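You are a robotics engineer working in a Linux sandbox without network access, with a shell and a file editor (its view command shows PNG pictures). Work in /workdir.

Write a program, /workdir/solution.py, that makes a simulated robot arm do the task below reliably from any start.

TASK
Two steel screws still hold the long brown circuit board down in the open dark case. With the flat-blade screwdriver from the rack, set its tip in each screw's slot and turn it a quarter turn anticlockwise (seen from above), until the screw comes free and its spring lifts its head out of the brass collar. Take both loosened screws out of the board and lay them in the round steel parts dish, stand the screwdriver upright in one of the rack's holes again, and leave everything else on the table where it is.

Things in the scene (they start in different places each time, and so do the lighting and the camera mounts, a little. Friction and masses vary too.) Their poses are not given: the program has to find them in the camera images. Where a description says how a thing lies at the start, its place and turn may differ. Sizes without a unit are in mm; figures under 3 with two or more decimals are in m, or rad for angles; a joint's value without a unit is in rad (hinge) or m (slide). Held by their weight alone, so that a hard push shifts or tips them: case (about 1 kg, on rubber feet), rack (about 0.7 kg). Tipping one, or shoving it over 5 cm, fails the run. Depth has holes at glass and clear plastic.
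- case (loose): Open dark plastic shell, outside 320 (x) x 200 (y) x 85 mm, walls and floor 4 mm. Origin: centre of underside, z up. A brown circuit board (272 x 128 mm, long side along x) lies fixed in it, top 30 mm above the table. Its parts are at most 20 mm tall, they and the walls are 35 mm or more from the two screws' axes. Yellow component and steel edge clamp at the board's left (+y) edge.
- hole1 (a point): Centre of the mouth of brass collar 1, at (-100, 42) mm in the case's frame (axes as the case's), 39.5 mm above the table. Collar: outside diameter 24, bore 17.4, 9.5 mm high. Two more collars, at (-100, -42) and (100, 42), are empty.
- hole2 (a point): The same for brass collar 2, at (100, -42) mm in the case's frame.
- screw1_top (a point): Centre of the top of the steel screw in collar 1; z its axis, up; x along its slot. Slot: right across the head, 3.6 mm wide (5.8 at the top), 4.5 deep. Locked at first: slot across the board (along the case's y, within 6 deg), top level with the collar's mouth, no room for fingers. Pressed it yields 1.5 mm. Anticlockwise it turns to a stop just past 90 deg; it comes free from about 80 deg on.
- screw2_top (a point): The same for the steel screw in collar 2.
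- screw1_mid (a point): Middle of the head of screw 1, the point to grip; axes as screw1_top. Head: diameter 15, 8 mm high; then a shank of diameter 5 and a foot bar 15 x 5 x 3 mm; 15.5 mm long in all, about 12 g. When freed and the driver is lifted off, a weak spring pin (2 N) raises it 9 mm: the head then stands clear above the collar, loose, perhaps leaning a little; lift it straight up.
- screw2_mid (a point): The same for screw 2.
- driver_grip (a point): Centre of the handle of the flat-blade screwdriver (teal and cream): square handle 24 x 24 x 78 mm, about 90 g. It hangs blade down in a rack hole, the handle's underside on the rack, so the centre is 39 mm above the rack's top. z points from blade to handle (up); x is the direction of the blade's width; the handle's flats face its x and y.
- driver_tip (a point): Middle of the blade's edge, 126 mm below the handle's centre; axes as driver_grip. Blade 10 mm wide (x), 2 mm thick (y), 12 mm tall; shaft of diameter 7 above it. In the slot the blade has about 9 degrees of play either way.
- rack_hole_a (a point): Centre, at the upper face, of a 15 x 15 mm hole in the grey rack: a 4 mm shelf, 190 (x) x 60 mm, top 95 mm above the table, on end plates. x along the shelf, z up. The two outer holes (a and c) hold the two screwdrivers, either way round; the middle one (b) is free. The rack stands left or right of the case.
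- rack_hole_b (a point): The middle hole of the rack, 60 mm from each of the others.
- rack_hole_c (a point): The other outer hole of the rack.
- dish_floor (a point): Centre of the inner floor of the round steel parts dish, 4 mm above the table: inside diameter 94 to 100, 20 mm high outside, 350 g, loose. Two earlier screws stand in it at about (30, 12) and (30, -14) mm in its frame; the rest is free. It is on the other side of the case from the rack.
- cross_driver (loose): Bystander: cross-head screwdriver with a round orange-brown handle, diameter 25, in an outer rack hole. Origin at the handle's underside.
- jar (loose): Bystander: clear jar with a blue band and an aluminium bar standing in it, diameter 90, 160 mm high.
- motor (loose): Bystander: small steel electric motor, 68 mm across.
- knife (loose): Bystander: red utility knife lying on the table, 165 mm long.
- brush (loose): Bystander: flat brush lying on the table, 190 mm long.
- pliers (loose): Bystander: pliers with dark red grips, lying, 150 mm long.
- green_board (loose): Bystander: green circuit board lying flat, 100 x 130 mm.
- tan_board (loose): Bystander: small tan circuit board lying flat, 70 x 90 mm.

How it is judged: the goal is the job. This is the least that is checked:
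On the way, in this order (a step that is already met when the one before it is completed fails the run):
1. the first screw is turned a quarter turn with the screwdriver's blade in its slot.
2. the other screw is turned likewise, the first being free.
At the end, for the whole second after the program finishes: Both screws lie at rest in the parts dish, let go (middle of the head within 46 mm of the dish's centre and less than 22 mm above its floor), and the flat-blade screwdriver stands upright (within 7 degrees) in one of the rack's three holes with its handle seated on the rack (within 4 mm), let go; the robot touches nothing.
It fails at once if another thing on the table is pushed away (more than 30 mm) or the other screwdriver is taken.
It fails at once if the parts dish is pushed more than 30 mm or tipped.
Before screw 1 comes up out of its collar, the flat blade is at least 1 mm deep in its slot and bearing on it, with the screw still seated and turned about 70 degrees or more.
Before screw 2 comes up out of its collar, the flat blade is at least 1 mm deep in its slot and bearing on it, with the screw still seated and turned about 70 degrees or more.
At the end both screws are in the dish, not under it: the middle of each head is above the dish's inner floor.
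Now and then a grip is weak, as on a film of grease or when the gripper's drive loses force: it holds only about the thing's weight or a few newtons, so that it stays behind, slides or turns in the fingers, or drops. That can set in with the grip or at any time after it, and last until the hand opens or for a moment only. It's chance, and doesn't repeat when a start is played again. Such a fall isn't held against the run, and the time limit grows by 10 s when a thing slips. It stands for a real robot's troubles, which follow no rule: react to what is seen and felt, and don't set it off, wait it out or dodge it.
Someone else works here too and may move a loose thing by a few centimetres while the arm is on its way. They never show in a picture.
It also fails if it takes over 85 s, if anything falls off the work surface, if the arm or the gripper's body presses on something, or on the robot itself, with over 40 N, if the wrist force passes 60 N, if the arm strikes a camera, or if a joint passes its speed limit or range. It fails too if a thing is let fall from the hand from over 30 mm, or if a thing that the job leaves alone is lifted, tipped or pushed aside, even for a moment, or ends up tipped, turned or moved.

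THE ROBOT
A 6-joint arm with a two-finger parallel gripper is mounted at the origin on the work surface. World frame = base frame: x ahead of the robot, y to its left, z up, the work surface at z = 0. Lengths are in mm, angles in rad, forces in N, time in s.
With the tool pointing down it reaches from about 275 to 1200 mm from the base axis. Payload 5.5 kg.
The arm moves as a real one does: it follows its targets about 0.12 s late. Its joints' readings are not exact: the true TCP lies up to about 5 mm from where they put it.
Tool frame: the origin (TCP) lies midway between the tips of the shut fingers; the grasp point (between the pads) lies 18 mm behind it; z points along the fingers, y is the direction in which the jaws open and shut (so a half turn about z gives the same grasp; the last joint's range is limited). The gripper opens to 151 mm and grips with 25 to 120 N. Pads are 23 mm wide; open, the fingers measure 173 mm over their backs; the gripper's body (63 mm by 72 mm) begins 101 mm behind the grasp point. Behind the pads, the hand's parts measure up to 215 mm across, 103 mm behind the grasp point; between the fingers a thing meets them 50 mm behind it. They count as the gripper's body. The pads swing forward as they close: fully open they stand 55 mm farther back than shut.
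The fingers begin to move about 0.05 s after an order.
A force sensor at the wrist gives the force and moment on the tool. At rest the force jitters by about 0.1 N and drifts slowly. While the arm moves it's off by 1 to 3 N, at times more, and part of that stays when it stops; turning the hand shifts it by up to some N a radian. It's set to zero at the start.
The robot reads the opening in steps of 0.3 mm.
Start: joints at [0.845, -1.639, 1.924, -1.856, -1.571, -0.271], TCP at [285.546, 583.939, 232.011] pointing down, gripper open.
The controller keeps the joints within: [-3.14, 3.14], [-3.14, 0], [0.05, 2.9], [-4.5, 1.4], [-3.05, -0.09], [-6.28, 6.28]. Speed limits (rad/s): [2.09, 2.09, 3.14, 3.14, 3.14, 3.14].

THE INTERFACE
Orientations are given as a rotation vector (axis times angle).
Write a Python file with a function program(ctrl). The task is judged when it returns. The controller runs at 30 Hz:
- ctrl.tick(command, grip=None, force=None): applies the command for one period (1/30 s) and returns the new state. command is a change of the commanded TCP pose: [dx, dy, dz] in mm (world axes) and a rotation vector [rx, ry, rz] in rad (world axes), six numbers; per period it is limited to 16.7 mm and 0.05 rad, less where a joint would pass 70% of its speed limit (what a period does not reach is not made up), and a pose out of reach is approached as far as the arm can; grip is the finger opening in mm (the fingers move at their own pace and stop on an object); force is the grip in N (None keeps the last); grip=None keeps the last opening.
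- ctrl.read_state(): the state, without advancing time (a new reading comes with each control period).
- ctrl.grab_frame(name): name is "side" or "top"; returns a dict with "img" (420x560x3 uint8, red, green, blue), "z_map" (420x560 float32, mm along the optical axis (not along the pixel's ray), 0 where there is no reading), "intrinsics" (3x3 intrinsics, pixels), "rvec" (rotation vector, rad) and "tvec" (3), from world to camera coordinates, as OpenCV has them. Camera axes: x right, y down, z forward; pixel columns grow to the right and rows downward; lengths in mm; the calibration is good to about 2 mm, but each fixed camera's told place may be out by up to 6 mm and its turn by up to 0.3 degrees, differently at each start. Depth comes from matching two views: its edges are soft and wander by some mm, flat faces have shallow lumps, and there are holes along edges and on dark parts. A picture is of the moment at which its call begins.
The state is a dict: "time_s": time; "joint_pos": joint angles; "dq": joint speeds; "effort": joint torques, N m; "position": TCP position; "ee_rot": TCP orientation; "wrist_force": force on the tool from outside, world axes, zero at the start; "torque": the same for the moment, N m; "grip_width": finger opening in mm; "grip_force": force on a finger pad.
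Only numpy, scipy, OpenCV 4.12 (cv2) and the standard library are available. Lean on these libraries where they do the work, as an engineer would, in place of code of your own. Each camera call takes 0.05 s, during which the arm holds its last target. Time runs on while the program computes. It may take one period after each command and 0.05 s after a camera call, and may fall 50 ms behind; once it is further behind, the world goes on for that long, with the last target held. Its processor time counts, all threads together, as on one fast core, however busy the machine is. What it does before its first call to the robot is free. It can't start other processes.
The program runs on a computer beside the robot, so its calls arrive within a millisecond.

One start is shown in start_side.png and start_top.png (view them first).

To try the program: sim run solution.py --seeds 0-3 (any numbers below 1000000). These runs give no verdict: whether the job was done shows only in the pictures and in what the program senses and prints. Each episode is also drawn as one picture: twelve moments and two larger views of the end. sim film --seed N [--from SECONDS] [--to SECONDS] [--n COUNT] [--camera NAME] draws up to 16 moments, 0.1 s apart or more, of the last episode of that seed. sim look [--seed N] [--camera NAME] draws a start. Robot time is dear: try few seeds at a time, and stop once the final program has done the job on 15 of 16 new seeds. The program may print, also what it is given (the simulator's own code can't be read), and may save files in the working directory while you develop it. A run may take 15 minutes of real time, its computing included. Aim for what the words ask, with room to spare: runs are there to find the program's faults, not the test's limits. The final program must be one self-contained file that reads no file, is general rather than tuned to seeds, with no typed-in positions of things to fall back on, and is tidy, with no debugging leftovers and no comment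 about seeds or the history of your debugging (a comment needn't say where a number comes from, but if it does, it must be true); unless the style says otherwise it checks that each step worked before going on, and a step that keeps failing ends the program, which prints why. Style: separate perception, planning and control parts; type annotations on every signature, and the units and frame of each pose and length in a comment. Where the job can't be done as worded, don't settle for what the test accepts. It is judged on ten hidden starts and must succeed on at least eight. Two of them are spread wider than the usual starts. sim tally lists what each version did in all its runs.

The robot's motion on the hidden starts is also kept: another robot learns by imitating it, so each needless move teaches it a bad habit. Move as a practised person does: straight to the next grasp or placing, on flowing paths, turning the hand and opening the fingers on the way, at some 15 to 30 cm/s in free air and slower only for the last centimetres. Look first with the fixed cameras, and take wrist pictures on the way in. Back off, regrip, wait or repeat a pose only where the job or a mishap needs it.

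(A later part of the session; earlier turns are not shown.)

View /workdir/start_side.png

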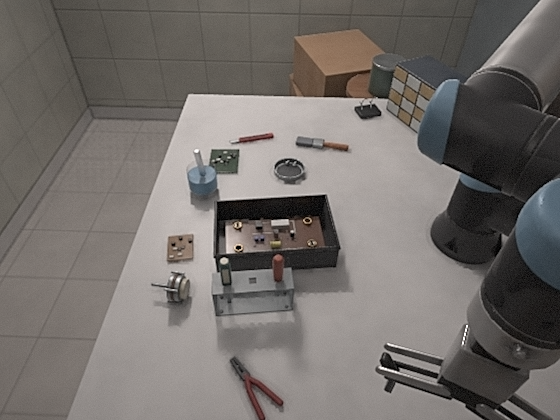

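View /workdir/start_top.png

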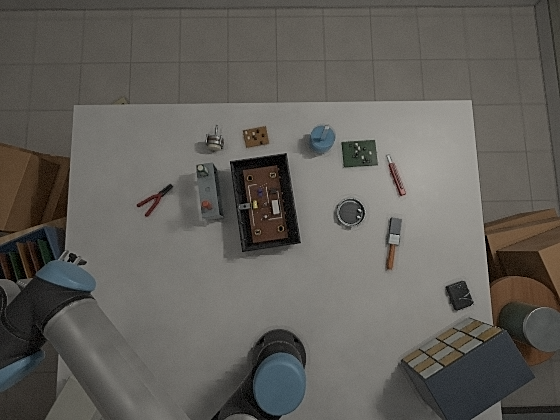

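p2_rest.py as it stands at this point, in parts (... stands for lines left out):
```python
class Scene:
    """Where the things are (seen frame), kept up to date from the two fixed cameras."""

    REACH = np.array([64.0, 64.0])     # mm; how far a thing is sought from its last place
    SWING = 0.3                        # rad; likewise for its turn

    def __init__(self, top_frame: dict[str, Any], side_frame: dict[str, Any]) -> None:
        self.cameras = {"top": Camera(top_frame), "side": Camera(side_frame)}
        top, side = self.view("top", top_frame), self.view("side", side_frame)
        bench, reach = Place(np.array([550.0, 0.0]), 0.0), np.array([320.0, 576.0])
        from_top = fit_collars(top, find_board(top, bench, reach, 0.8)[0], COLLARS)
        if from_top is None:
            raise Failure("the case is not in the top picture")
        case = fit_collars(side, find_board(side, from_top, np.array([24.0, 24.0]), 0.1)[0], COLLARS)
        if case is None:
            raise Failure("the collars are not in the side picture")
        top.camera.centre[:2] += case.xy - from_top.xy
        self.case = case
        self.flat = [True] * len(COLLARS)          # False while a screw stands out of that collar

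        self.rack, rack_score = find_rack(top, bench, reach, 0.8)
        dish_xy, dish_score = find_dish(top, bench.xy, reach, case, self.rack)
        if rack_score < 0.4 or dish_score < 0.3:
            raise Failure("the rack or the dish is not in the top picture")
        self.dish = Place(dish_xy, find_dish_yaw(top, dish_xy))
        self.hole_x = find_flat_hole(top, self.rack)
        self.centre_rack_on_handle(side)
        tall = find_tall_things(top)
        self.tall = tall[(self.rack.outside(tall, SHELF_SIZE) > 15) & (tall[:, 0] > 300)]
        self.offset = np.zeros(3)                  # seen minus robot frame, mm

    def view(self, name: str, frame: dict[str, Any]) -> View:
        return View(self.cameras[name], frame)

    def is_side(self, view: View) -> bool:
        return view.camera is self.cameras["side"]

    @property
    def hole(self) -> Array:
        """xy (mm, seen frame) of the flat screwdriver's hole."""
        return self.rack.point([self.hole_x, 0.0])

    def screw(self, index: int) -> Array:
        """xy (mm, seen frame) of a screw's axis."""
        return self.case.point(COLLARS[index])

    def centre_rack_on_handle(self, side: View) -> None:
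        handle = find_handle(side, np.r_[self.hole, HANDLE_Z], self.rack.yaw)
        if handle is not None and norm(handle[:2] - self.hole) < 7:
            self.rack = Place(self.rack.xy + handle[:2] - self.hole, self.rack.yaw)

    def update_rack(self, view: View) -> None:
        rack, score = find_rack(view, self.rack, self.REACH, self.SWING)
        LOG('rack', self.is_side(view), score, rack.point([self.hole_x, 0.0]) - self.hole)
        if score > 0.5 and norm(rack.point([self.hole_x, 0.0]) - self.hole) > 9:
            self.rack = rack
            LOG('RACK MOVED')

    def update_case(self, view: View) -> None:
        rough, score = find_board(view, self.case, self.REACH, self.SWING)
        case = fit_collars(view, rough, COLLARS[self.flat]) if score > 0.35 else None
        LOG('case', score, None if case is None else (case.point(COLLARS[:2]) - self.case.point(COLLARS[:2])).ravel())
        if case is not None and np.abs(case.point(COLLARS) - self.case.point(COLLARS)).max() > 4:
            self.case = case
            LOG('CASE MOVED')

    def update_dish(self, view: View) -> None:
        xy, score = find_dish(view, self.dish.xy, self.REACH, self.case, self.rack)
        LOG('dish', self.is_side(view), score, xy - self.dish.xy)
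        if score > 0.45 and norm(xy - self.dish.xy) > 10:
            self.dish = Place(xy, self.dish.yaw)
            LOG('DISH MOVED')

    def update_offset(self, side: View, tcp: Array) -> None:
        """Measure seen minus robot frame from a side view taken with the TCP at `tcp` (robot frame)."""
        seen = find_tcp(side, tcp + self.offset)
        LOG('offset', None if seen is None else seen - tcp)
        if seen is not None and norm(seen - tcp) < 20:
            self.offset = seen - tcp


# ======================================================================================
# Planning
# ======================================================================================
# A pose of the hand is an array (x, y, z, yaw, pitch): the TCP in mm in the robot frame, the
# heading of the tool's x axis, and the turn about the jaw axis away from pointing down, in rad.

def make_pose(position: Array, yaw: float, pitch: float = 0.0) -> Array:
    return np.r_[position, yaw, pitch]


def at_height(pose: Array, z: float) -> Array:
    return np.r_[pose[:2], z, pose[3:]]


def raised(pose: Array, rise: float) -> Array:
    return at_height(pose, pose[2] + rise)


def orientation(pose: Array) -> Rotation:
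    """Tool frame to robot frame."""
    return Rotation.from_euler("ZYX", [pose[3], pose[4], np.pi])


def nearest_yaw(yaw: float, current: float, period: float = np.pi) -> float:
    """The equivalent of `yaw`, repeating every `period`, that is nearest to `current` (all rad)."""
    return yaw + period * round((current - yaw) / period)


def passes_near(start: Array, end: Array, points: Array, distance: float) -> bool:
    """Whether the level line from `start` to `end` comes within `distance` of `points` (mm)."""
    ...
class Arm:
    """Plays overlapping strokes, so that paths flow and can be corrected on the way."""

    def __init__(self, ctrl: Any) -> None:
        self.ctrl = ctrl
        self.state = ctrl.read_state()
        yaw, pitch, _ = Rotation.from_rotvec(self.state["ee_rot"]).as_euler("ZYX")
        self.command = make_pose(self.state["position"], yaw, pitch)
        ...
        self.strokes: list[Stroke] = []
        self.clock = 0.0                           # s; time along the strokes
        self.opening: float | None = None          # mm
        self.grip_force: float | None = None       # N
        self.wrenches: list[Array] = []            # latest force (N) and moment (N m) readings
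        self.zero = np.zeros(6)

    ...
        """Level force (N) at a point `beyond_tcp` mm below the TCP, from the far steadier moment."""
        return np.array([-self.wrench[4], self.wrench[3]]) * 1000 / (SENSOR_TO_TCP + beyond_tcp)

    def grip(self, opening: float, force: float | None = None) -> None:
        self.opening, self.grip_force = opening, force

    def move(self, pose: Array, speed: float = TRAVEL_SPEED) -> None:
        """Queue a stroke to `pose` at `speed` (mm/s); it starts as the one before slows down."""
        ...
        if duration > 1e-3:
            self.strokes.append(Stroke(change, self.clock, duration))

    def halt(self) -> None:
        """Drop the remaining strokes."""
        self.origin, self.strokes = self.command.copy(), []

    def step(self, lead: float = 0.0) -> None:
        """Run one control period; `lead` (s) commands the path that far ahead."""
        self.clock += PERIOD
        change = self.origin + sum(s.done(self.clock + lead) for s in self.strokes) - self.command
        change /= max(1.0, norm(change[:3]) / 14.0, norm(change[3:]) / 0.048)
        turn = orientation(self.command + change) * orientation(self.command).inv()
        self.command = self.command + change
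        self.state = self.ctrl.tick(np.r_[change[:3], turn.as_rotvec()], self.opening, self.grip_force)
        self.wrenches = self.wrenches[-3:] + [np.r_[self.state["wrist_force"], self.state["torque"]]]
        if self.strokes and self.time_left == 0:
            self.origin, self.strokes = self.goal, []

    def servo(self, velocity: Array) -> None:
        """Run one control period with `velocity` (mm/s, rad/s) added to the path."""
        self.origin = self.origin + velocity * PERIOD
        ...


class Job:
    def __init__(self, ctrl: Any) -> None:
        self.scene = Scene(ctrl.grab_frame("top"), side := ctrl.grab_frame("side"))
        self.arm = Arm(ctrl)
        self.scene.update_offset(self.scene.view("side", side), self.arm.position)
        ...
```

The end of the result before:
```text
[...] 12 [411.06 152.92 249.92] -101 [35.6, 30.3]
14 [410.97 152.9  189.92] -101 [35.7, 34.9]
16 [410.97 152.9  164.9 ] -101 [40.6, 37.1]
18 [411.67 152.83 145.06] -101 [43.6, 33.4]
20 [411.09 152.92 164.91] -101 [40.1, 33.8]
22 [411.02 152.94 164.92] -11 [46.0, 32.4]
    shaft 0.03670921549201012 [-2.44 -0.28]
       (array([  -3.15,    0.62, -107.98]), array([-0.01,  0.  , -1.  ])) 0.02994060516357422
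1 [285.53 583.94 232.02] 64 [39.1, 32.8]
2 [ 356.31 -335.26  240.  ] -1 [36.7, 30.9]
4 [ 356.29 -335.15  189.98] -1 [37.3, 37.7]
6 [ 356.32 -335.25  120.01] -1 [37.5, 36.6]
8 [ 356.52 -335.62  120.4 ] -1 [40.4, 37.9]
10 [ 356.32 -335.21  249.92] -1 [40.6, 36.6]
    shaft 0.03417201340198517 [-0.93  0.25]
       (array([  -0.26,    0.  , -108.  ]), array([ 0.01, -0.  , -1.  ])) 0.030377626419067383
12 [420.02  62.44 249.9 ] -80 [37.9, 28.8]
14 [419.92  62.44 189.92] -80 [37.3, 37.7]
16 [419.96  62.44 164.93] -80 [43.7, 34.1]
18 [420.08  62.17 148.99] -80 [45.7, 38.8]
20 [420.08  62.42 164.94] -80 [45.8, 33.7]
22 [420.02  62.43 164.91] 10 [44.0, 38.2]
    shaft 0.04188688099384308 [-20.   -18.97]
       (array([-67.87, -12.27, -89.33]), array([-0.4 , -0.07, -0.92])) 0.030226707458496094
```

```bash
cd /workdir; python3 - <<'E'
s=open('p1_perception.py').read()
def cut(s,a,b,new): i=s.index(a);j=s.index(b,i);return s[:i]+new+s[j:]
s=cut(s,'def find_shaft','def handle_stands_at','')
s=cut(s,'def find_handle','def find_tcp','''def match_panel(view: View, centre: Array, axis: Array, normal: Array,
                reach: tuple[float, float]) -> tuple[Array, float]:
    """A seen-frame point (mm) in line of sight with the middle of a cream panel, and a score.

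    The handle is expected at `centre`, with unit `axis` and the flat's unit `normal`;
    `reach` (mm) is searched across and along it.
    """
    step, size = 0.5, np.array(PANEL_SIZE) + [6.0, 12.0]
    x, y = grid(size, step)
    template = np.clip(np.minimum(PANEL_SIZE[0] / 2 - abs(x), PANEL_SIZE[1] / 2 - abs(y)) / 2, -1, 1)
    face, across = centre + HANDLE_HALF_WIDTH * normal, np.cross(normal, axis)
    patch = view.rectify(view.colour[..., 0], face, across, axis, size + 2 * np.array(reach), step)
    offset, score = peak(cv2.matchTemplate(patch, template.astype(np.float32), cv2.TM_CCOEFF_NORMED))
    return face + step * (offset[0] * across + offset[1] * axis), score


def find_upright_handle(view: View, near: Array, yaw: float) -> Array | None:
    """Centre (mm, seen frame) of a handle near, and as high as, `near`, with flats at `yaw` (rad)."""
    normal = heading(yaw) * np.sign(heading(yaw) @ (view.camera.centre - near))
    panel, score = match_panel(view, near, DOWN, normal, (10.0, 12.0))
    LOG('panel', score)
    return view.camera.meet(panel, near, DOWN) - HANDLE_HALF_WIDTH * normal if score > PANEL_SCORE else None


def find_leaning_handle(view: View, grasp: Array, yaw: float, leans: Array) -> tuple[Array, float] | None:
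    """Centre (mm, seen frame) and lean of the handle that the jaws hold at `grasp`.

    The jaws keep it in the upright plane of heading `yaw`, which the camera must see aslant.
    `leans` are the evenly spaced angles to try (rad from straight down, towards that heading).
    """
    ahead, sight = heading(yaw), view.camera.centre - grasp

    def match(lean: float) -> tuple[Array, float]:
        axis = np.sin(lean) * ahead + np.cos(lean) * DOWN
        normal = np.cos(lean) * ahead - np.sin(lean) * DOWN
        normal *= np.sign(normal @ sight)
        panel, score = match_panel(view, grasp + 12 * axis, axis, normal, (14.0, 32.0))
        return view.camera.meet(panel, grasp, heading(yaw + np.pi / 2)) - HANDLE_HALF_WIDTH * normal, score

    offset, _ = peak(np.array([match(lean)[1] for lean in leans]))
    lean = float(leans.mean() + offset[0] * (leans[1] - leans[0]))
    centre, score = match(lean)
    LOG('lean', np.degrees(lean), centre - grasp, score)
    return (centre, lean) if score > PANEL_SCORE else None


''')
s=cut(s,'    def slide(','class View','''    def meet(self, point: Array, origin: Array, normal: Array) -> Array:
        """Where the line of sight through `point` meets a plane (all mm, seen frame)."""
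        ray = point - self.centre
        return self.centre + ray * ((origin - self.centre) @ normal) / (ray @ normal)


''')
s=cut(s,'def height_over_collar','def find_bystanders','''def warmth_over_collar(view: View, xy: Array) -> float | None:
    """Red over blue where a freed screw's grey head would hide brass and board; None if hidden."""
    place = Place(xy, 0.0)
    if np.any(view.plan_view(view.height, place, SCREW_TOP_Z, (30, 16), 2.0) > 62):
        return None
    red, _, blue = view.plan_view(view.colour, place, SCREW_TOP_Z + 1, (8, 5), 1.0).mean((0, 1))
    return float(np.log((red + 1) / (blue + 1)))


''')
s=s.replace("Array = np.ndarray\n","Array = np.ndarray\nDOWN = np.array([0.0, 0.0, -1.0])\n")
s=s.replace('''class Camera:''','''PANEL_SCORE = 0.62            # least correlation that counts as the handle's panel


class Camera:''')
s=s.replace('''def turn2(''','''class Mishap(Exception):
    """A step that went wrong and is worth another try."""


def turn2(''')
s+='''def find_fallen_screw(*a):
    return None


def find_fallen_driver(*a):
    return None


'''
open('p1_perception.py','w').write(s)

s=open('p2_rest.py').read()
control=s[s.index('# ======================================================================================\n# Control'):s.index('# ======================================================================================\n# The job')]
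scene='''class Scene:
    """Where the things are (seen frame), kept up to date from the two fixed cameras."""

    REACH = np.array([64.0, 64.0])     # mm; how far a thing is sought from its last place
    SWING = 0.3                        # rad; likewise for its turn

    def __init__(self, top_frame: dict[str, Any], side_frame: dict[str, Any]) -> None:
        self.cameras = {"top": Camera(top_frame), "side": Camera(side_frame)}
        top, side = self.view("top", top_frame), self.view("side", side_frame)
        bench, reach = Place(np.array([550.0, 0.0]), 0.0), np.array([320.0, 576.0])    # all of it
        from_top = fit_collars(top, find_board(top, bench, reach, 0.8)[0], COLLARS)
        if from_top is None:
            raise Failure("the case is not in the top picture")
        case = fit_collars(side, find_board(side, from_top, np.array([24.0, 24.0]), 0.1)[0], COLLARS)
        if case is None:
            raise Failure("the collars are not in the side picture")
        top.camera.centre[:2] += case.xy - from_top.xy
        self.case = case

        self.rack, rack_score = find_rack(top, bench, reach, 0.8)
        dish_xy, dish_score = find_dish(top, bench.xy, reach, case, self.rack)
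        if rack_score < 0.4 or dish_score < 0.3:
            raise Failure("the rack or the dish is not in the top picture")
        self.dish = Place(dish_xy, find_dish_yaw(top, dish_xy))
        self.hole_x = find_flat_hole(top, self.rack)
        self.centre_rack_on_handle(side)
        self.bystanders = find_bystanders(top, case, self.rack)

        self.standing = [False, False]             # a screw stands out of its collar
        self.locked_warmth = [warmth_over_collar(side, self.screw(i)) for i in (0, 1)]
        self.warmth: list[float | None] = [None, None]
        self.first_top, self.first_case = top, case
        self.offset = np.zeros(3)                  # seen minus robot frame, mm

    def view(self, name: str, frame: dict[str, Any]) -> View:
        return View(self.cameras[name], frame)

    def is_side(self, view: View) -> bool:
        return view.camera is self.cameras["side"]

    @property
    def hole(self) -> Array:
        """xy (mm, seen frame) of the flat screwdriver's hole."""
        return self.rack.point([self.hole_x, 0.0])

    def screw(self, index: int) -> Array:
        """xy (mm, seen frame) of a screw's collar."""
        return self.case.point(COLLARS[index])

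    def looks_locked(self, index: int) -> bool:
        """Whether the latest clear view of a collar showed it as at the start."""
        before, now = self.locked_warmth[index], self.warmth[index]
        return before is not None and now is not None and now > 0.8 * before

    def obstacles(self, both_handles: bool) -> Array:
        """Points (mm, seen frame) on top of everything that the hand could strike."""
        rim = np.dstack(grid(CASE_SIZE, 4.0)).reshape(-1, 2)
        rim = rim[np.any(np.abs(rim) >= np.array(CASE_SIZE) / 2 - 4, axis=1)]
        shelf = np.dstack(grid(SHELF_SIZE, 10.0)).reshape(-1, 2)
        handle = np.dstack(grid((24, 24), 12.0)).reshape(-1, 2)
        holes = [-self.hole_x, self.hole_x] if both_handles else [-self.hole_x]
        layers = [(self.case.point(rim), WALL_Z), (self.rack.point(shelf), SHELF_Z)]
        layers += [(self.rack.point(handle + [x, 0.0]), HANDLE_TOP_Z + 5) for x in holes]
        return np.vstack([self.bystanders] + [np.c_[xy, np.full(len(xy), z)] for xy, z in layers])

    def centre_rack_on_handle(self, side: View) -> None:
        handle = find_upright_handle(side, np.r_[self.hole, HANDLE_Z], self.rack.yaw + np.pi / 2)
        if handle is not None and norm(handle[:2] - self.hole) < 7:
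            self.rack = Place(self.rack.xy + handle[:2] - self.hole, self.rack.yaw)

    def update_rack(self, view: View) -> None:
        rack, score = find_rack(view, self.rack, self.REACH, self.SWING)
        LOG('rack', self.is_side(view), score, rack.point([self.hole_x, 0.0]) - self.hole)
        if score > 0.52 and norm(rack.point([self.hole_x, 0.0]) - self.hole) > 10:
            LOG('RACK MOVED', self.is_side(view), score, rack.point([self.hole_x, 0.0]) - self.hole, rack.yaw - self.rack.yaw)
            self.rack = rack

    def update_case(self, side: View) -> None:
        rough, score = find_board(side, self.case, self.REACH, self.SWING)
        rings = COLLARS[[not self.standing[0], not self.standing[1], True, True]]
        case = fit_collars(side, rough, rings) if score > 0.35 else None
        LOG('case', score, None if case is None else (case.point(COLLARS[:2]) - self.case.point(COLLARS[:2])).ravel())
        if case is None:
            return
        if np.abs(case.point(COLLARS) - self.case.point(COLLARS)).max() > 4:
            LOG('CASE MOVED', score, case.xy - self.case.xy, case.yaw - self.case.yaw)
            self.case = case
        for index in (0, 1):
            warmth = warmth_over_collar(side, self.screw(index))
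            LOG('warmth', index, self.standing[index], warmth, self.locked_warmth[index])
            if warmth is not None:
                self.warmth[index] = warmth

    def update_dish(self, view: View) -> None:
        xy, score = find_dish(view, self.dish.xy, self.REACH, self.case, self.rack)
        LOG('dish', self.is_side(view), score, xy - self.dish.xy)
        if score > 0.5 and norm(xy - self.dish.xy) > 10:
            LOG('DISH MOVED', self.is_side(view), score, xy - self.dish.xy)
            self.dish = Place(xy, self.dish.yaw)

    def update_offset(self, side: View, tcp: Array) -> None:
        """Measure seen minus robot frame, the hand pointing down at `tcp` (mm, robot frame)."""
        seen = find_tcp(side, tcp + self.offset)
        LOG('offset', None if seen is None else seen - tcp)
        if seen is not None and norm(seen - tcp) < 20:
            self.offset = seen - tcp


'''
planning='''# ======================================================================================
# Planning
# ======================================================================================
# A pose of the hand is an array (x, y, z, yaw, pitch): the TCP in mm in the robot frame, the
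# heading of the tool's x axis, and the turn about the jaw axis away from pointing down, in rad.

GRASP_BEHIND_TCP = 18.0                # mm
DRIVER_GRASP_Z = HANDLE_Z - 16.0       # TCP's height (mm) for the grip on the handle
SCREW_GRASP_Z = 42.0                   # the same for a freed screw's head
TIP_Z_IN_RACK = HANDLE_Z - HANDLE_TO_TIP
CRUISE_Z = 130.0                       # mm; lowest point of hand and load over case and rack
HIGH_CRUISE_Z = 210.0                  # the same over the handles and the jar
SCREW_OPENING = 34.0                   # mm
DRIVER_OPENING = 52.0                  # mm

# The hand as boxes in the tool frame (mm): from and to behind the TCP, half size along x,
# and half size along y with the fingers shut.
HAND_BOXES = np.array([[0.0, 45.0, 12.0, 11.0], [42.0, 135.0, 25.0, 32.0],
                       [120.0, 290.0, 32.0, 24.0], [290.0, 450.0, 46.0, 32.0]])


@dataclass
class Hold:
    """The screwdriver in the tool frame: its tip (mm) and its tilt (rad) from z towards x."""
    tip: Array
    tilt: float = 0.0


def make_pose(position: Array, yaw: float, pitch: float = 0.0) -> Array:
    return np.r_[position, yaw, pitch]


def at_height(pose: Array, z: float) -> Array:
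    return np.r_[pose[:2], z, pose[3:]]


def raised(pose: Array, rise: float) -> Array:
    return at_height(pose, pose[2] + rise)


def orientation(pose: Array) -> Rotation:
    """Tool frame to robot frame."""
    return Rotation.from_euler("ZYX", [pose[3], pose[4], np.pi])


def nearest_yaw(yaw: float, current: float, period: float = np.pi) -> float:
    """The equivalent of `yaw`, repeating every `period`, that is nearest to `current` (all rad)."""
    return yaw + period * round((current - yaw) / period)


def pose_for_tip(tip: Array, yaw: float, hold: Hold) -> Array:
    """The pose that holds the screwdriver upright with its tip at `tip` (mm, robot frame)."""
    pose = make_pose(tip, yaw, hold.tilt)
    pose[:3] -= orientation(pose).apply(hold.tip)
    return pose


def plan_route(start: Array, end: Array, low: float, high: float, tall: Array, berth: float) -> list[Array]:
    """Poses from `start` up, straight across and down to `end`.

    The TCP crosses at height `low`, and at `high` while within `berth` of the `tall` points (mm).
    """
    line = end[:2] - start[:2]
    length = norm(line)
    if length < 8:
        return [at_height(end, max(start[2], end[2])), end]
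    along = (tall[:, :2] - start[:2]) @ line / length
    aside = np.abs((tall[:, :2] - start[:2]) @ [-line[1], line[0]]) / length
    half = np.sqrt(np.maximum(berth ** 2 - aside ** 2, 0))
    near = (half > 0) & (along + half > 0) & (along - half < length)
    profile = {0.0: max(low, start[2]), 1.0: max(low, end[2])}
    if near.any():
        for share in np.clip([np.min((along - half)[near]) / length, np.max((along + half)[near]) / length], 0, 1):
            profile[share] = max(high, profile.get(share, high))
    return [at_height(start + share * (end - start), profile[share]) for share in sorted(profile)] + [end]


def clearance(pose: Array, opening: float, points: Array) -> float:
    """Least distance (mm) from the hand at `pose`, open by `opening` mm, to `points` (same frame)."""
    points = points[np.linalg.norm(points[:, :2] - pose[:2], axis=1) < 350]
    local = orientation(pose).inv().apply(points - pose[:3])
    near, far, half_x, half_y = HAND_BOXES.T[:, :, None]
    gaps = np.array([np.abs(local[:, 0]) - half_x, np.abs(local[:, 1]) - half_y - opening / 2,
                     np.maximum(near + local[:, 2], -local[:, 2] - far)])
    return float(np.min(np.linalg.norm(np.maximum(gaps, 0), axis=0) + np.minimum(gaps.max(0), 0), initial=1e3))


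def choose_yaw(position: Array, preferred: float, opening: float, points: Array, enough: float) -> float:
    """Yaw (rad) nearest to `preferred` that leaves `enough` mm round the hand, else the roomiest."""
    turns = np.radians(np.arange(-90, 91, 10))
    merit = [min(clearance(make_pose(position, preferred + turn), opening, points), enough) - abs(turn)
             for turn in turns]
    return preferred + float(turns[np.argmax(merit)])


def plan_dish_spots(dish: Place, yaw: float) -> Array:
    """Two spots (mm, from the dish's centre) that leave the fingers at `yaw` (rad) the most room."""
    middles = np.dstack(grid((40, 40), 2.0)).reshape(-1, 1, 2)
    spots = middles + [[-14.0, 0.0], [14.0, 0.0]]                  # along and across the pads
    fingers = np.array([12.0, 23.0])
    earlier = DISH_SCREWS @ turn2(dish.yaw - yaw).T
    to_screws = np.linalg.norm(np.maximum(np.abs(spots[:, :, None] - earlier) - fingers, 0), axis=-1) - 7.5
    to_wall = DISH_RADIUS - 3 - np.linalg.norm(np.abs(spots) + fingers, axis=-1)
    room = np.minimum(to_screws.min((1, 2)), to_wall.min(1))
    return spots[np.argmax(room)] @ turn2(yaw).T


def plan_rack_yaw(hole: Array, camera: Array, current: float, hold: Hold) -> float:
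    """Yaw (rad) over `hole` at which `camera` (mm, seen frame) sees the handle's panel aslant."""
    sight = float(np.arctan2(camera[1] - hole[1], camera[0] - hole[0]))
    if abs(hold.tilt) < 0.2:
        return nearest_yaw(sight + np.pi / 4, current)
    away = sight + (np.pi if hold.tilt > 0 else 0.0)               # the hand leans from the camera
    return min((nearest_yaw(away + turn, current, 2 * np.pi) for turn in (-np.pi / 4, np.pi / 4)),
               key=lambda yaw: abs(yaw - current))


'''
control=control.replace('''    def halt(self) -> None:
        """Drop the remaining strokes."""
        self.origin, self.strokes = self.command.copy(), []
''','''    def halt(self) -> None:
        """Stop at once where the arm is, not at its target, which runs ahead of it."""
        self.origin, self.strokes = np.r_[self.position, self.command[3:]], []

    def brake(self) -> None:
        """Come to rest smoothly: end the running strokes now and drop the later ones."""
        self.strokes = [stroke for stroke in self.strokes if stroke.start < self.clock]
        for stroke in self.strokes:
            share = min((self.clock - stroke.start) / stroke.duration, 1.0)
            stroke.change, stroke.duration = stroke.change * share, stroke.duration * share
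''').replace('''            self.origin, self.strokes = self.goal, []
''','''            self.origin, self.strokes = self.goal, []
        self.monitor()
''').replace('''    def __init__(self, ctrl: Any) -> None:
        self.ctrl = ctrl
''','''    def __init__(self, ctrl: Any, monitor: Callable[[], None]) -> None:
        self.ctrl = ctrl
        self.monitor = monitor                     # called after every period
''').replace('''    @property
    def goal(''','''    @property
    def pose(self) -> Array:
        """Measured pose (robot frame)."""
        yaw, pitch, _ = Rotation.from_rotvec(self.state["ee_rot"]).as_euler("ZYX")
        return make_pose(self.position, nearest_yaw(yaw, self.command[3], 2 * np.pi), pitch)

    @property
    def grip_is_weak(self) -> bool:
        return self.state["grip_force"] < 0.4 * self.grip_force

    @property
    def goal(''').replace('''    def grip(self, opening: float, force: float | None = None) -> None:
        self.opening, self.grip_force = opening, force
''','''    def open(self, opening: float) -> None:
        """Order the fingers to `opening` mm; they move while the arm goes on."""
        self.opening = opening

    def close(self, force: float) -> None:
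        """Shut the fingers gently, until they press with `force` N or meet."""
        self.grip_force, self.opening = force, self.width
        for _ in range(30):
            self.opening = max(self.opening - 2.5, 0.0) if self.state["grip_force"] < 5 else 0.0
            self.step()
            if self.state["grip_force"] > 0.8 * force or self.width < 1:
                break
        self.opening = 0.0
        self.wait(0.07)
''').replace("self.grip_force: float | None = None       # N","self.grip_force = 40.0                     # N").replace("        self.wrenches: list[Array] = []            # latest force (N) and moment (N m) readings","        self.wrenches = [np.zeros(6)]              # latest force (N) and moment (N m) readings")
job='''# ======================================================================================
# The job
# ======================================================================================

DRIVER_FORCE = 70.0        # N, grip
SCREW_FORCE = 25.0         # N, grip
PRESS_FORCE = 6.0          # N, blade on the screw
BUMP_FORCE = 28.0          # N; more than this at the wrist is a collision
IN_SLOT_Z = 36.7           # mm; a pressed tip below this is in the slot, above it on the head
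SLID_Z = 31.5              # mm; the tip cannot be this low, so the handle has slid
TURN = np.radians(104.0)   # a quarter turn, the blade's play and a margin
TRIES = 4

# Places to try (mm) when the tip misses: across and along the slot, and round the rack's hole.
SLOT_SEARCH = ((0, 0), (3, 0), (-3, 0), (0, 4), (0, -4), (3, 4), (-3, -4), (3, -4), (-3, 4))
HOLE_SEARCH = ((0, 0), (5, 0), (0, 5), (-5, 0), (0, -5), (5, -5), (5, 5), (-5, 5), (-5, -5),
               (-10, 0), (0, -10), (10, 0), (0, 10))


class Job:
    """The steps of the job. Each checks its result and raises Mishap if it did not work."""

    def __init__(self, ctrl: Any) -> None:
        top, side = ctrl.grab_frame("top"), ctrl.grab_frame("side")
        self.scene = Scene(top, side)
        self.arm = Arm(ctrl, self.monitor)
        self.scene.update_offset(self.scene.view("side", side), self.arm.position)
        self.hold: Hold | None = None      # the screwdriver in the fingers
        self.hold_known = False            # it has not slipped since `hold` was found
        self.needs_firm_grip = False
        self.tip_offset = np.zeros(2)      # seen minus robot xy (mm) of the blade's tip
        self.blade_turn = 0.0              # rad; the blade's width from the tool's x axis
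        self.driver_in_rack = True
        self.holds_screw = False
        self.lost_at: Array | None = None  # where the fingers lost a thing (mm, seen frame)

    def run(self) -> None:
        self.persist("free the screws and put the screwdriver back", self.free_screws)
        for index in (0, 1):
            self.persist(f"lay screw {index + 1} in the dish", lambda: self.move_screw(index))
        self.arm.move(raised(self.arm.goal, 40), 150)
        self.arm.run()

    def persist(self, what: str, step: Callable[[], None]) -> None:
        for _ in range(TRIES):
            try:
                return step()
            except Mishap as mishap:
                print(f"{self.arm.state['time_s']:.1f} s: {mishap}")
                self.needs_firm_grip = self.hold_known = False
                self.arm.brake()
        raise Failure(f"could not {what} in {TRIES} tries")

    def monitor(self) -> None:
        """Watch for a collision and for a load that slips."""
        arm = self.arm
        if norm(arm.wrenches[-1][:3]) > BUMP_FORCE > norm(arm.wrenches[-2][:3]):
            arm.halt()
            arm.move(raised(arm.goal, 5), 50)
            raise Mishap("the hand bumped into something")
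        if (self.hold is not None and arm.width < 12) or (self.holds_screw and arm.width < 1):
            name = "screw" if self.holds_screw else "screwdriver"
            self.hold, self.holds_screw, self.lost_at = None, False, arm.position + self.scene.offset
            raise Mishap(f"the {name} slipped out of the fingers")
        if self.needs_firm_grip and arm.grip_is_weak:
            raise Mishap("the grip on the screwdriver went weak")

    # ---- moving and looking ----

    def look(self, name: str) -> View:
        """Take a picture on the move; a side view also measures the offset between the frames."""
        view = self.scene.view(name, self.arm.picture(name))
        if name == "side" and abs(self.arm.pose[4]) < 0.01:
            self.scene.update_offset(view, self.arm.position)
        return view

    def travel(self, target: Callable[[], Array], watch: Callable[[View], None],
               cameras: tuple[str, ...], low: float = CRUISE_Z) -> None:
        """Go to the pose `target()`, and follow it as `watch` learns more from pictures on the way.

        `low` (mm) is the height kept by the lowest point of hand and load. It returns as the arm
        begins to slow down, so that the next stroke flows on.
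        """
        arm = self.arm
        if self.hold is None:
            hang, berth = 10.0 * self.holds_screw, 80.0
        else:
            hang, berth = norm(self.hold.tip) + (0.0 if self.hold_known else 40.0), 45.0 if self.hold_known else 120.0
        obstacles = self.scene.obstacles(self.driver_in_rack)
        tall = obstacles[obstacles[:, 2] > low - 20] if low >= CRUISE_Z else obstacles[:0]
        aim = target()
        for pose in plan_route(arm.goal, aim, low + hang, HIGH_CRUISE_Z + hang, tall, berth):
            arm.move(pose, TRAVEL_SPEED if norm(pose[:2] - arm.goal[:2]) > 1 else 220.0)
        looks = [left for left in (1.7, 1.25, 0.8) if left < arm.time_left] + [0.4]
        for count, left in enumerate(looks, 1):
            arm.run(left)
            watch(self.look(cameras[(len(looks) - count) % len(cameras)]))
            if count == len(looks) or norm(target()[:2] - arm.goal[:2]) > 5:
                arm.shift(target() - arm.goal)
        arm.run(RAMP)

    def lower_until_touch(self, z: float, speed: float, force: float) -> bool:
        """Lower the TCP to `z` (mm, robot frame) at `speed` mm/s; True if `force` N stops it."""
        arm = self.arm
        arm.move(at_height(arm.goal, z), speed)
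        return arm.run(until=lambda: arm.wrench[2] > force)

    def survey(self) -> View:
        """Swing the arm out of the way of where a thing was lost, and look from the top."""
        bearing = float(np.arctan2(self.lost_at[1], self.lost_at[0]))
        aside = make_pose(340 * heading(bearing - np.copysign(0.6, bearing)) - HIGH_CRUISE_Z * DOWN,
                          self.arm.goal[3])
        self.travel(lambda: aside, lambda view: None, ("side",), HIGH_CRUISE_Z)
        self.arm.run()
        self.scene.update_case(self.look("side"))
        top = self.look("top")
        self.scene.update_rack(top)
        self.scene.update_dish(top)
        return top

    # ---- the screwdriver ----

    def free_screws(self) -> None:
        """Carry on from wherever the last try ended, until both screws are free and the rack is full."""
        scene = self.scene
        if self.hold is None and not self.driver_in_rack:
            self.recover_driver()
        while not all(scene.standing) or self.hold is not None:
            if self.hold is None:
                self.fetch_driver()
            elif self.hold_known and not all(scene.standing):
                self.loosen(scene.standing.index(False))
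            else:
                self.return_driver()
        self.leave_driver()

    def tip_pose(self, xy: Array, z: float, yaw: float) -> Array:
        """The pose that puts the blade's tip at `xy`, `z` (mm, seen frame)."""
        return pose_for_tip(np.r_[xy - self.tip_offset, z - self.scene.offset[2]], yaw, self.hold)

    def tip(self) -> Array:
        """The blade's tip now (mm, seen frame)."""
        pose = self.arm.pose
        return pose[:3] + orientation(pose).apply(self.hold.tip) + np.r_[self.tip_offset, self.scene.offset[2]]

    def fetch_driver(self) -> None:
        arm, scene = self.arm, self.scene
        yaw = nearest_yaw(scene.rack.yaw, arm.goal[3])
        around_handle = arm.goal[2] < HANDLE_TOP_Z and norm(arm.goal[:2] - scene.hole) < 40
        turn = (arm.goal[3] if around_handle else yaw) - scene.rack.yaw

        def over(z: float) -> Array:
            return make_pose(np.r_[scene.hole, z] - scene.offset, scene.rack.yaw + turn)

        arm.open(DRIVER_OPENING)
        if not around_handle:
            self.travel(lambda: over(HIGH_CRUISE_Z), scene.update_rack, ("side", "top"), HIGH_CRUISE_Z)
            arm.move(over(HANDLE_TOP_Z - 8), 130)
            arm.run(RAMP - 0.05)
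            self.look("side")
            arm.shift(over(HANDLE_TOP_Z - 8) - arm.goal)
        arm.move(over(DRIVER_GRASP_Z), 110)
        arm.run(0.15)
        arm.open(36)
        arm.run()
        self.look("side")
        arm.tare()
        arm.close(DRIVER_FORCE)
        LOG('GRIP', arm.width, arm.wrench, arm.goal - over(DRIVER_GRASP_Z))
        self.driver_in_rack = False
        if not 18 < arm.width < 26:
            self.lost_at = arm.position + scene.offset
            raise Mishap("the fingers did not close on the handle's flats")
        self.hold = Hold(np.array([0.0, 0.0, arm.position[2] + scene.offset[2] - TIP_Z_IN_RACK]))
        self.tip_offset = scene.offset[:2].copy()
        self.hold_known = self.needs_firm_grip = True

    def sight_handle(self, side: View) -> bool:
        """Correct the tip's place from the upright handle's; False if that is not where it belongs."""
        expected = self.tip() - HANDLE_TO_TIP * DOWN
        handle = find_upright_handle(side, expected, self.arm.pose[3])
        if handle is None:
            return False
        tip_offset = self.tip_offset + (handle - expected)[:2]
        LOG('handle', tip_offset - self.scene.offset[:2])
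        if norm(tip_offset - self.scene.offset[:2]) > 6:
            return False
        self.tip_offset = tip_offset
        return True

    def loosen(self, index: int) -> None:
        """Set the blade in a screw's slot, turn the screw free and lift the blade off."""
        arm, scene = self.arm, self.scene
        turn = nearest_yaw(scene.case.yaw + np.pi / 2, arm.goal[3] - 1.0) - scene.case.yaw

        def over(z: float, miss: Array = np.zeros(2), crosswise: float = 0.0) -> Array:
            return self.tip_pose(scene.case.point(COLLARS[index] + miss), z, scene.case.yaw + turn + crosswise)

        inside = scene.case.outside(self.tip()[:2], BOARD_SIZE) < 0
        self.travel(lambda: over(72), scene.update_case, ("side",), 72.0 if inside else CRUISE_Z)
        if self.reconsider(index):
            return
        arm.move(over(COLLAR_Z + 4), 70)
        arm.run(arm.time_left - 0.1)
        if not self.sight_handle(self.look("side")):
            raise Mishap("the screwdriver has shifted in the fingers")
        arm.shift(over(COLLAR_Z + 4) - arm.goal)
        self.needs_firm_grip = False
        arm.run(0.15)

        turns = (self.blade_turn, np.pi / 2 - self.blade_turn)
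        places = [(miss, t) for part in (SLOT_SEARCH[:3], SLOT_SEARCH[3:]) for t in turns for miss in part]
        for count, (miss, blade_turn) in enumerate(places):
            if count or blade_turn:
                arm.move(at_height(arm.goal, over(COLLAR_Z + 2)[2]), 40)
                arm.run(0.2)
                arm.move(over(COLLAR_Z + 2, np.array(miss), -blade_turn), 40)
                arm.run(0.15)
            if self.press_blade():
                self.blade_turn = blade_turn
                break
            LOG('PECK', miss, blade_turn, self.tip()[2])
        else:
            raise Mishap(f"the blade did not find the slot of screw {index + 1}")
        LOG('SEATED', self.tip() - np.r_[scene.screw(index), 0], self.tip_offset - scene.offset[:2])
        self.turn_screw()
        scene.standing[index], scene.warmth[index] = True, None
        arm.move(raised(arm.goal, 8) - [0, 0, 0, 0.05, 0], 35)
        self.needs_firm_grip = True

    def reconsider(self, count: int) -> bool:
        """Mark those of the first `count` screws that were turned but have not come up; True if any."""
        stuck = [i for i in range(count) if self.scene.standing[i] and self.scene.looks_locked(i)]
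        for index in stuck:
            LOG('STUCK', index)
            self.scene.standing[index] = False
        if stuck:
            raise Mishap(f"screw {stuck[0] + 1} did not come up")
        return False

    def comply(self, sink: float) -> None:
        """One period of sinking at `sink` mm/s while giving way to the side force on the tip."""
        side = self.arm.side_force(self.hold.tip[2])
        self.arm.servo(np.r_[np.clip(1.5 * side, -6, 6), -sink, 0.0, 0.0])

    def press_blade(self) -> bool:
        """Lower the blade until it bears; True if it is then in the slot."""
        arm = self.arm
        arm.tare()
        while arm.wrench[2] < PRESS_FORCE - 1.5:
            if self.tip()[2] < SLID_Z - 1:
                self.regrip()
                raise Mishap("the handle slid in the fingers")
            self.comply(float(np.clip(2.2 * (PRESS_FORCE - arm.wrench[2]), 0, 12)))
        if self.tip()[2] < SLID_Z:
            raise Mishap("the blade came down beside the collar")
        return bool(self.tip()[2] < IN_SLOT_Z)

    def turn_screw(self) -> None:
        """Turn anticlockwise under a steady press, following the screw's own axis."""
        arm = self.arm
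        end_yaw, seated_z = arm.goal[3] + TURN, self.tip()[2]
        arm.move(arm.goal + [0, 0, 0, TURN, 0])
        while arm.time_left > 0.05:
            self.comply(float(np.clip(0.6 * (PRESS_FORCE - arm.wrench[2]), -4, 4)))
            LOG('turn', np.degrees(end_yaw - arm.pose[3]), self.tip()[2], arm.wrench[2], arm.side_force(110), arm.wrench[5] * 1000)
            if arm.grip_is_weak or self.tip()[2] < seated_z - 1.5:
                arm.halt()
                self.regrip()
                self.hold.tip[2] += self.tip()[2] - seated_z
                arm.move(np.r_[arm.goal[:3], end_yaw, 0.0])
            elif self.tip()[2] > IN_SLOT_Z + 0.5:
                raise Mishap("the blade rode out of the slot")
            elif arm.wrench[5] < -0.15:            # N m: the screw is at its stop
                LOG('STOP', np.degrees(end_yaw - arm.pose[3]))
                arm.halt()

    def regrip(self) -> None:
        """Take a fresh grip while the screwdriver stands on its tip."""
        arm = self.arm
        print(f"{arm.state['time_s']:.1f} s: the grip gave way, taking hold again")
        arm.open(31)
        arm.wait(0.1)
        arm.open(0)
        arm.wait(0.27)
        if arm.grip_is_weak:
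            raise Mishap("the grip on the screwdriver stays weak")

    def measure_hold(self, side: View, swing: float) -> Hold | None:
        """How the screwdriver lies in the fingers, if within `swing` rad of what is believed."""
        pose, offset = self.arm.pose, self.scene.offset
        tool = orientation(pose)
        grasp = pose[:3] + offset - tool.apply([0, 0, GRASP_BEHIND_TCP])
        leans = self.hold.tilt - pose[4] + np.linspace(-swing, swing, 2 * int(swing / 0.045) + 1)
        found = find_leaning_handle(side, grasp, pose[3], leans)
        if found is None:
            return None
        tilt = found[1] + pose[4]
        centre = tool.inv().apply(found[0] - pose[:3] - offset)
        return Hold(centre + HANDLE_TO_TIP * np.array([np.sin(tilt), 0.0, np.cos(tilt)]), tilt)

    def return_driver(self) -> None:
        """Hang the screwdriver in its hole and open the fingers round it."""
        arm, scene = self.arm, self.scene
        if norm(self.tip()[:2] - scene.hole) < 4 and self.tip()[2] < SHELF_Z - 10:
            arm.run()
        else:
            self.bring_over_hole()
            self.enter_hole()
            arm.move(raised(arm.goal, -(SHELF_Z - TIP_Z_IN_RACK) + 25), 150 if self.hold_known else 80)
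            arm.run(RAMP)
        self.needs_firm_grip = False
        seat = self.tip_pose(scene.hole, TIP_Z_IN_RACK, arm.goal[3])[2]
        arm.move(at_height(arm.goal, min(seat + 3, arm.goal[2])), 40)
        if not arm.run(RAMP, lambda: arm.wrench[2] > 4):
            self.lower_until_touch(seat - (3 if self.hold_known else 14), 15, 3)
        LOG('RACKED', self.tip()[2], arm.wrench)
        if self.hold_known and self.tip()[2] > TIP_Z_IN_RACK + 6:
            raise Mishap("the handle did not come down on the rack")
        self.hold, self.driver_in_rack = None, True
        arm.open(46)
        arm.wait(0.17)

    def bring_over_hole(self) -> None:
        """Carry the screwdriver to just above its hole, upright however it lies in the fingers."""
        arm, scene = self.arm, self.scene
        camera = scene.cameras["side"].centre

        def over(z: float) -> Array:
            return self.tip_pose(scene.hole, z, plan_rack_yaw(scene.hole, camera, arm.goal[3], self.hold))

        def watch(view: View) -> None:
            scene.update_rack(view)
            if scene.is_side(view):
                scene.update_case(view)

        self.travel(lambda: over(CRUISE_Z + (0 if self.hold_known else 40)), watch, ("side", "top"))
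        if self.hold_known:
            self.reconsider(2)
            arm.move(over(SHELF_Z + 8), 80)
            side = self.look("side")
            hold = self.measure_hold(side, 0.1)
            LOG('HOLD', None if hold is None else (hold.tip - self.hold.tip, np.degrees(hold.tilt)))
            if hold is None or abs(hold.tilt) > 0.06 or not self.sight_handle(side):
                raise Mishap("the screwdriver has shifted in the fingers")
            arm.shift(over(SHELF_Z + 8) - arm.goal)
            return
        for swing, z in ((0.8, CRUISE_Z + 10), (0.15, SHELF_Z + 15)):
            arm.run()
            hold = self.measure_hold(self.look("side"), swing)
            LOG('HOLD', None if hold is None else (hold.tip, np.degrees(hold.tilt)))
            if hold is not None:
                self.hold, self.tip_offset = hold, scene.offset[:2].copy()
            arm.move(over(z), 100)

    def enter_hole(self) -> None:
        """Lower the blade through the shelf, trying round about if it meets the shelf instead."""
        arm, scene = self.arm, self.scene
        arm.run(RAMP - 0.1)
        for count, miss in enumerate(HOLE_SEARCH):
            hole = scene.hole + turn2(scene.rack.yaw) @ miss
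            if count:
                arm.move(raised(arm.goal, 6 + max(SHELF_Z - self.tip()[2], 0)), 60)
                arm.run(0.2)
                arm.move(at_height(self.tip_pose(hole, 0.0, arm.goal[3]), arm.goal[2]), 60)
                arm.run(0.15)
            arm.tare()
            arm.move(at_height(arm.goal, self.tip_pose(hole, SHELF_Z - 17, arm.goal[3])[2]), 35)
            if not arm.run(RAMP, lambda: arm.wrench[2] > 3):
                LOG('ENTERED', miss, arm.wrench)
                return
        raise Mishap("the blade did not find the rack's hole")

    def leave_driver(self) -> None:
        """Draw the open hand off the handle and see that the screwdriver stays standing."""
        arm, scene = self.arm, self.scene
        arm.move(at_height(arm.goal, HIGH_CRUISE_Z), 220)
        arm.run(RAMP - 0.05)
        if not handle_stands_at(self.look("side"), scene.hole):
            self.driver_in_rack, self.lost_at = False, np.r_[scene.hole, HANDLE_Z]
            raise Mishap("the screwdriver does not stand in the rack")

    def recover_driver(self) -> None:
        """Find the screwdriver that the fingers lost: still in its hole, or lying somewhere."""
        arm, scene = self.arm, self.scene
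        if norm(self.lost_at[:2] - scene.hole) < 15:
            arm.open(DRIVER_OPENING)
            arm.move(at_height(arm.goal, max(arm.goal[2], HIGH_CRUISE_Z)), 220)
            arm.run()
            side = self.look("side")
            scene.update_rack(side)
            self.driver_in_rack = handle_stands_at(side, scene.hole)
            if self.driver_in_rack:
                return
        top = self.survey()
        raise Failure("driver fell")

    # ---- the screws ----

    def move_screw(self, index: int) -> None:
        scene = self.scene
        if not self.holds_screw:
            lifted_clear = self.lost_at is not None and (
                self.lost_at[2] > SCREW_GRASP_Z + 20 or norm(self.lost_at[:2] - scene.screw(index)) > 5)
            if scene.standing[index] and not lifted_clear:
                self.take_screw(index)
            else:
                scene.standing[index] = False
                self.survey()
                raise Failure("screw fell")
        self.lay_screw(index)

    def take_screw(self, index: int) -> None:
        """Grip a freed screw by its head and begin to lift it straight out of its collar."""
        arm, scene = self.arm, self.scene
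        turn = nearest_yaw(scene.case.yaw + np.pi / 2, arm.goal[3]) - scene.case.yaw

        def over(z: float) -> Array:
            return make_pose(np.r_[scene.screw(index), z] - scene.offset, scene.case.yaw + turn)

        near = norm(arm.goal[:2] - scene.screw(index)) < 20
        if near:
            arm.open(SCREW_OPENING)
            arm.wait(0.2)
        self.travel(lambda: over(72), scene.update_case, ("side",))
        arm.open(SCREW_OPENING)
        arm.move(over(SCREW_TOP_Z + 5), 90)
        arm.run(RAMP - 0.05)
        self.look("side")
        arm.shift(over(SCREW_TOP_Z + 5) - arm.goal)
        arm.tare()
        if self.lower_until_touch(over(SCREW_GRASP_Z)[2], 40, 6):
            self.lost_at = np.r_[scene.screw(index), CRUISE_Z]
            raise Mishap(f"the fingers came down on screw {index + 1}")
        arm.close(SCREW_FORCE)
        if arm.width > 19:                         # the collar, not the head
            arm.open(SCREW_OPENING)
            arm.move(raised(arm.goal, 3), 30)
            arm.run()
            arm.close(SCREW_FORCE)
        LOG('SCREW', arm.width, arm.wrench, arm.position + scene.offset - np.r_[scene.screw(index), 0])
        if not 2 < arm.width < 19:
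            scene.standing[index], self.lost_at = False, np.r_[scene.screw(index), CRUISE_Z]
            raise Mishap(f"the fingers missed screw {index + 1}")
        self.holds_screw = True
        self.screw_hang = SCREW_GRASP_Z - (SCREW_TOP_Z - SCREW_LENGTH)
        arm.move(raised(arm.goal, 10), 45)

    def lay_screw(self, index: int) -> None:
        """Carry the screw to the dish, set it down there and let go."""
        arm, scene = self.arm, self.scene
        if index == 0 or self.dish_plan is None:
            yaw = choose_yaw(np.r_[scene.dish.xy, DISH_FLOOR_Z], arm.goal[3], 24, scene.obstacles(True), 30)
            self.dish_plan = yaw, plan_dish_spots(scene.dish, yaw)
        yaw, spots = self.dish_plan
        yaw = nearest_yaw(yaw, arm.goal[3])

        def over(z: float) -> Array:
            return make_pose(np.r_[scene.dish.xy + spots[index], z + self.screw_hang] - scene.offset, yaw)

        self.travel(lambda: over(45), scene.update_dish, ("side", "top"))
        arm.move(over(DISH_FLOOR_Z + 5), 80)
        arm.run(RAMP - 0.1)
        arm.tare()
        touched = self.lower_until_touch(over(DISH_FLOOR_Z - 3)[2], 12, 1.5)
        LOG('LAID', touched, arm.position + scene.offset - np.r_[scene.dish.xy, 0], arm.wrench, arm.width, np.degrees(yaw))
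        self.holds_screw, self.lost_at, scene.standing[index] = False, None, False
        arm.open(23)
        arm.wait(0.17)
        arm.move(raised(arm.goal, 25), 120)
        arm.run(RAMP - 0.1)
        arm.open(SCREW_OPENING)


def program(ctrl: Any) -> None:
    try:
        Job(ctrl).run()
    except Failure as failure:
        print(f"Stopped: {failure}")
'''
open('p2_rest.py','w').write(scene+planning+control+job)
s=open('p1_perception.py').read()
s=s.replace("DISH_RADIUS = 50.0\n","DISH_RADIUS = 50.0\nDISH_SCREWS = np.array([[30.0, 12.0], [30.0, -14.0]])    # dish frame: the two earlier screws\n").replace("np.array([[30.0, 12.0], [30.0, -14.0]])[:, None]","DISH_SCREWS[:, None]")
open('p1_perception.py','w').write(s)
E
sed -i 's/        self.holds_screw = False$/        self.holds_screw = False\n        self.dish_plan = None/' p2_rest.py
sh mk.sh b; sim run dev.py --seeds 2-5
```

```text
seed 2: ran (35.68 s, 0.1 s of it while the program computed)
  peaks (forces smoothed over 0.04 s; joint_speed as a share of its limit): {'wrist_N': 10.09, 'joint_speed': 0.37}
  printed:
    LOG logs/b_41388 t=34.2
    3.17 GRIP 21.91 [ 0.67  0.26  4.89  0.06 -0.1   0.  ] [ 1.21 -0.12 -0.42  0.    0.  ]
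    7.08 SEATED [ 0.16 -0.01 34.55] [0.36 1.54]
    12.47 SEATED [-0.    0.   33.39] [-1.09  0.42]
    16.83 HOLD (array([ 4.21, -0.  , -0.02]), np.float64(2.4319028775223344))
    18.02 ENTERED (0, 0) [ 0.13 -1.14  0.36 -0.1  -0.01  0.01]
    19.02 RACKED 8.23 [-3.2  -1.9  14.84 -0.8   1.23 -0.01]
    22.88 SCREW 11.62 [ 0.41  0.03  2.37  0.06 -0.09  0.01] [ 0.2  -0.06 42.15]
    26.42 LAID True [-2.9   6.52 13.12] [-1.08  0.8   5.5   0.24  0.42  0.  ] 11.62 -99.43
    29.90 SCREW 11.62 [-1.12 -0.19  1.64  0.01  0.04  0.  ] [ 0.02 -0.02 42.02]
    33.13 LAID True [ -7.57 -21.06  13.04] [-0.81  0.65  5.95  0.23  0.3   0.  ] 11.62 -99.43
seed 3: ran (44.63 s, 0.05 s of it while the program computed)
  peaks (forces smoothed over 0.04 s; joint_speed as a share of its limit): {'wrist_N': 29.72, 'joint_speed': 0.49}
  printed:
    5.2 s: the grip on the screwdriver went weak
    6.6 s: the hand bumped into something
    20.2 s: the screwdriver has shifted in the fingers
    LOG logs/b_27185 t=43.2
    5.08 GRIP 22.58 [-0.06 -0.25  5.89  0.    0.01  0.  ] [-1.07 -2.2  -0.87  0.    0.  ]
    6.58 RACKED 14.84 [-2.3   1.03 26.56  0.62  0.97  0.01]
    7.40 GRIP 21.91 [ 0.13 -0.42  4.17 -0.   -0.06  0.  ] [0.3  0.08 0.07 0.   0.  ]
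    11.35 SEATED [ 0.12  0.02 34.05] [-0.64  0.22]
    16.73 SEATED [ 0.08  0.01 33.51] [-0.35 -0.26]
    20.23 HOLD (array([9.63, 0.  , 0.51]), np.float64(3.406466736359706))
    20.87 HOLD (array([  8.28,   0.  , 110.27]), np.float64(3.168224330435966))
    21.58 HOLD (array([  8.37,  -0.  , 110.97]), np.float64(3.050571251992564))
    26.90 ENTERED (0, -5) [ 1.27 -0.59 -0.17  0.08 -0.65 -0.04]
    28.30 RACKED 7.79 [-1.06  0.27  5.01  0.35  0.38 -0.01]
    31.88 SCREW 11.62 [-0.04  0.42  1.01  0.02 -0.1  -0.01] [ 0.1   0.02 42.07]
    34.85 LAID True [ 3.32 22.16 13.13] [-0.38  0.08  1.8  -0.07  0.03  0.  ] 12.62 -88.10
    38.67 SCREW 11.62 [-0.62 -0.35  1.19  0.    0.04  0.  ] [ 0.02  0.04 42.03]
    42.13 LAID True [ 4.25 -5.83 12.74] [-1.74  0.18  9.79 -0.04  0.74 -0.  ] 11.62 -88.10
seed 4: ran (42.32 s)
  peaks (forces smoothed over 0.04 s; joint_speed as a share of its limit): {'wrist_N': 14.5, 'joint_speed': 0.53}
  printed:
    5.5 s: the grip on the screwdriver went weak
    LOG logs/b_64705 t=40.9
    5.27 GRIP 21.91 [ 0.52  0.2   4.35  0.04 -0.11 -0.  ] [ 0.16 -1.55 -0.53  0.    0.  ]
    8.30 RACKED -5.86 [ 0.14  0.67  0.6  -0.02  0.   -0.  ]
    9.32 GRIP 21.91 [ 0.3  -0.14  3.36  0.02 -0.12  0.  ] [-1.37  0.34 -0.23  0.    0.  ]
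    13.47 SEATED [ 0.34 -0.01 33.2 ] [-1.08  0.14]
    18.82 SEATED [ 0.09  0.01 33.75] [-1.77 -1.21]
    22.62 HOLD (array([ 1.7 ,  0.  , -0.43]), np.float64(0.6617125529111949))
    23.80 ENTERED (0, 0) [ 0.15  0.02  0.4   0.09 -0.05  0.  ]
    24.83 RACKED 8.03 [-1.79  2.24 13.01  0.78  0.74  0.01]
    29.00 SCREW 11.62 [ 0.59 -0.41  2.63 -0.11 -0.33  0.  ] [ 0.28 -0.04 42.18]
    32.07 LAID True [-1.32  4.31 13.89] [-0.31 -0.19  2.68  0.01  0.09  0.  ] 11.62 -99.55
    36.15 SCREW 11.29 [-0.38  0.86  1.44  0.06  0.05  0.  ] [ 0.02  0.   42.03]
    39.82 LAID True [ -5.96 -23.31  13.1 ] [-0.64  0.19  3.06  0.    0.17  0.  ] 11.29 -99.55
seed 5: ran (42.78 s, 0.07 s of it while the program computed)
  peaks (forces smoothed over 0.04 s; joint_speed as a share of its limit): {'wrist_N': 9.82, 'joint_speed': 0.41}
  printed:
    3.2 s: the grip on the screwdriver went weak
    26.2 s: the screw slipped out of the fingers
    LOG logs/b_42195 t=41.4
    3.08 GRIP 21.91 [ 0.03  0.26  4.83  0.04 -0.08  0.  ] [ 0.83 -0.17 -0.11  0.    0.  ]
    5.88 RACKED -5.80 [-0.03  0.15  0.83  0.07  0.02 -0.  ]
    6.90 GRIP 21.91 [ 0.18 -0.03  3.64  0.02 -0.11  0.02] [-0.12 -0.23  0.03  0.    0.  ]
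    10.95 SEATED [ 0.32  0.01 33.12] [-0.43 -1.34]
    16.37 SEATED [ 0.24 -0.   33.38] [ 0.2 -1. ]
    20.23 HOLD (array([0.18, 0.  , 1.89]), np.float64(-0.8895027893261271))
    21.42 ENTERED (0, 0) [ 0.47  0.16  0.21 -0.04 -0.09  0.  ]
    22.52 RACKED 6.82 [-2.13 -1.04  8.72 -0.22  0.69 -0.  ]
    25.73 SCREW 11.62 [-0.13  0.11  1.82  0.03 -0.02  0.01] [ 0.06  0.   42.07]
    27.97 SCREW 11.29 [ 0.28 -0.27  0.95 -0.02  0.05 -0.01] [-0.03  0.01 42.04]
    32.23 LAID True [13.15 12.97 12.36] [-0.72  0.83  6.09  0.21  0.36 -0.  ] 11.29 -94.74
    36.28 SCREW 11.29 [ 0.11 -0.33  1.89  0.03  0.02  0.01] [ 0.01  0.   42.05]
    40.28 LAID True [ 10.8  -14.92  12.72] [-0.54  0.66  5.14  0.32  0.21 -0.  ] 11.29 -94.74
seed 2 drawn, picture: /workdir/pics/film_17_2.png
seed 3 drawn, picture: /workdir/pics/film_17_3.png
seed 4 drawn, picture: /workdir/pics/film_17_4.png
seed 5 drawn, picture: /workdir/pics/film_17_5.png
4 run
```

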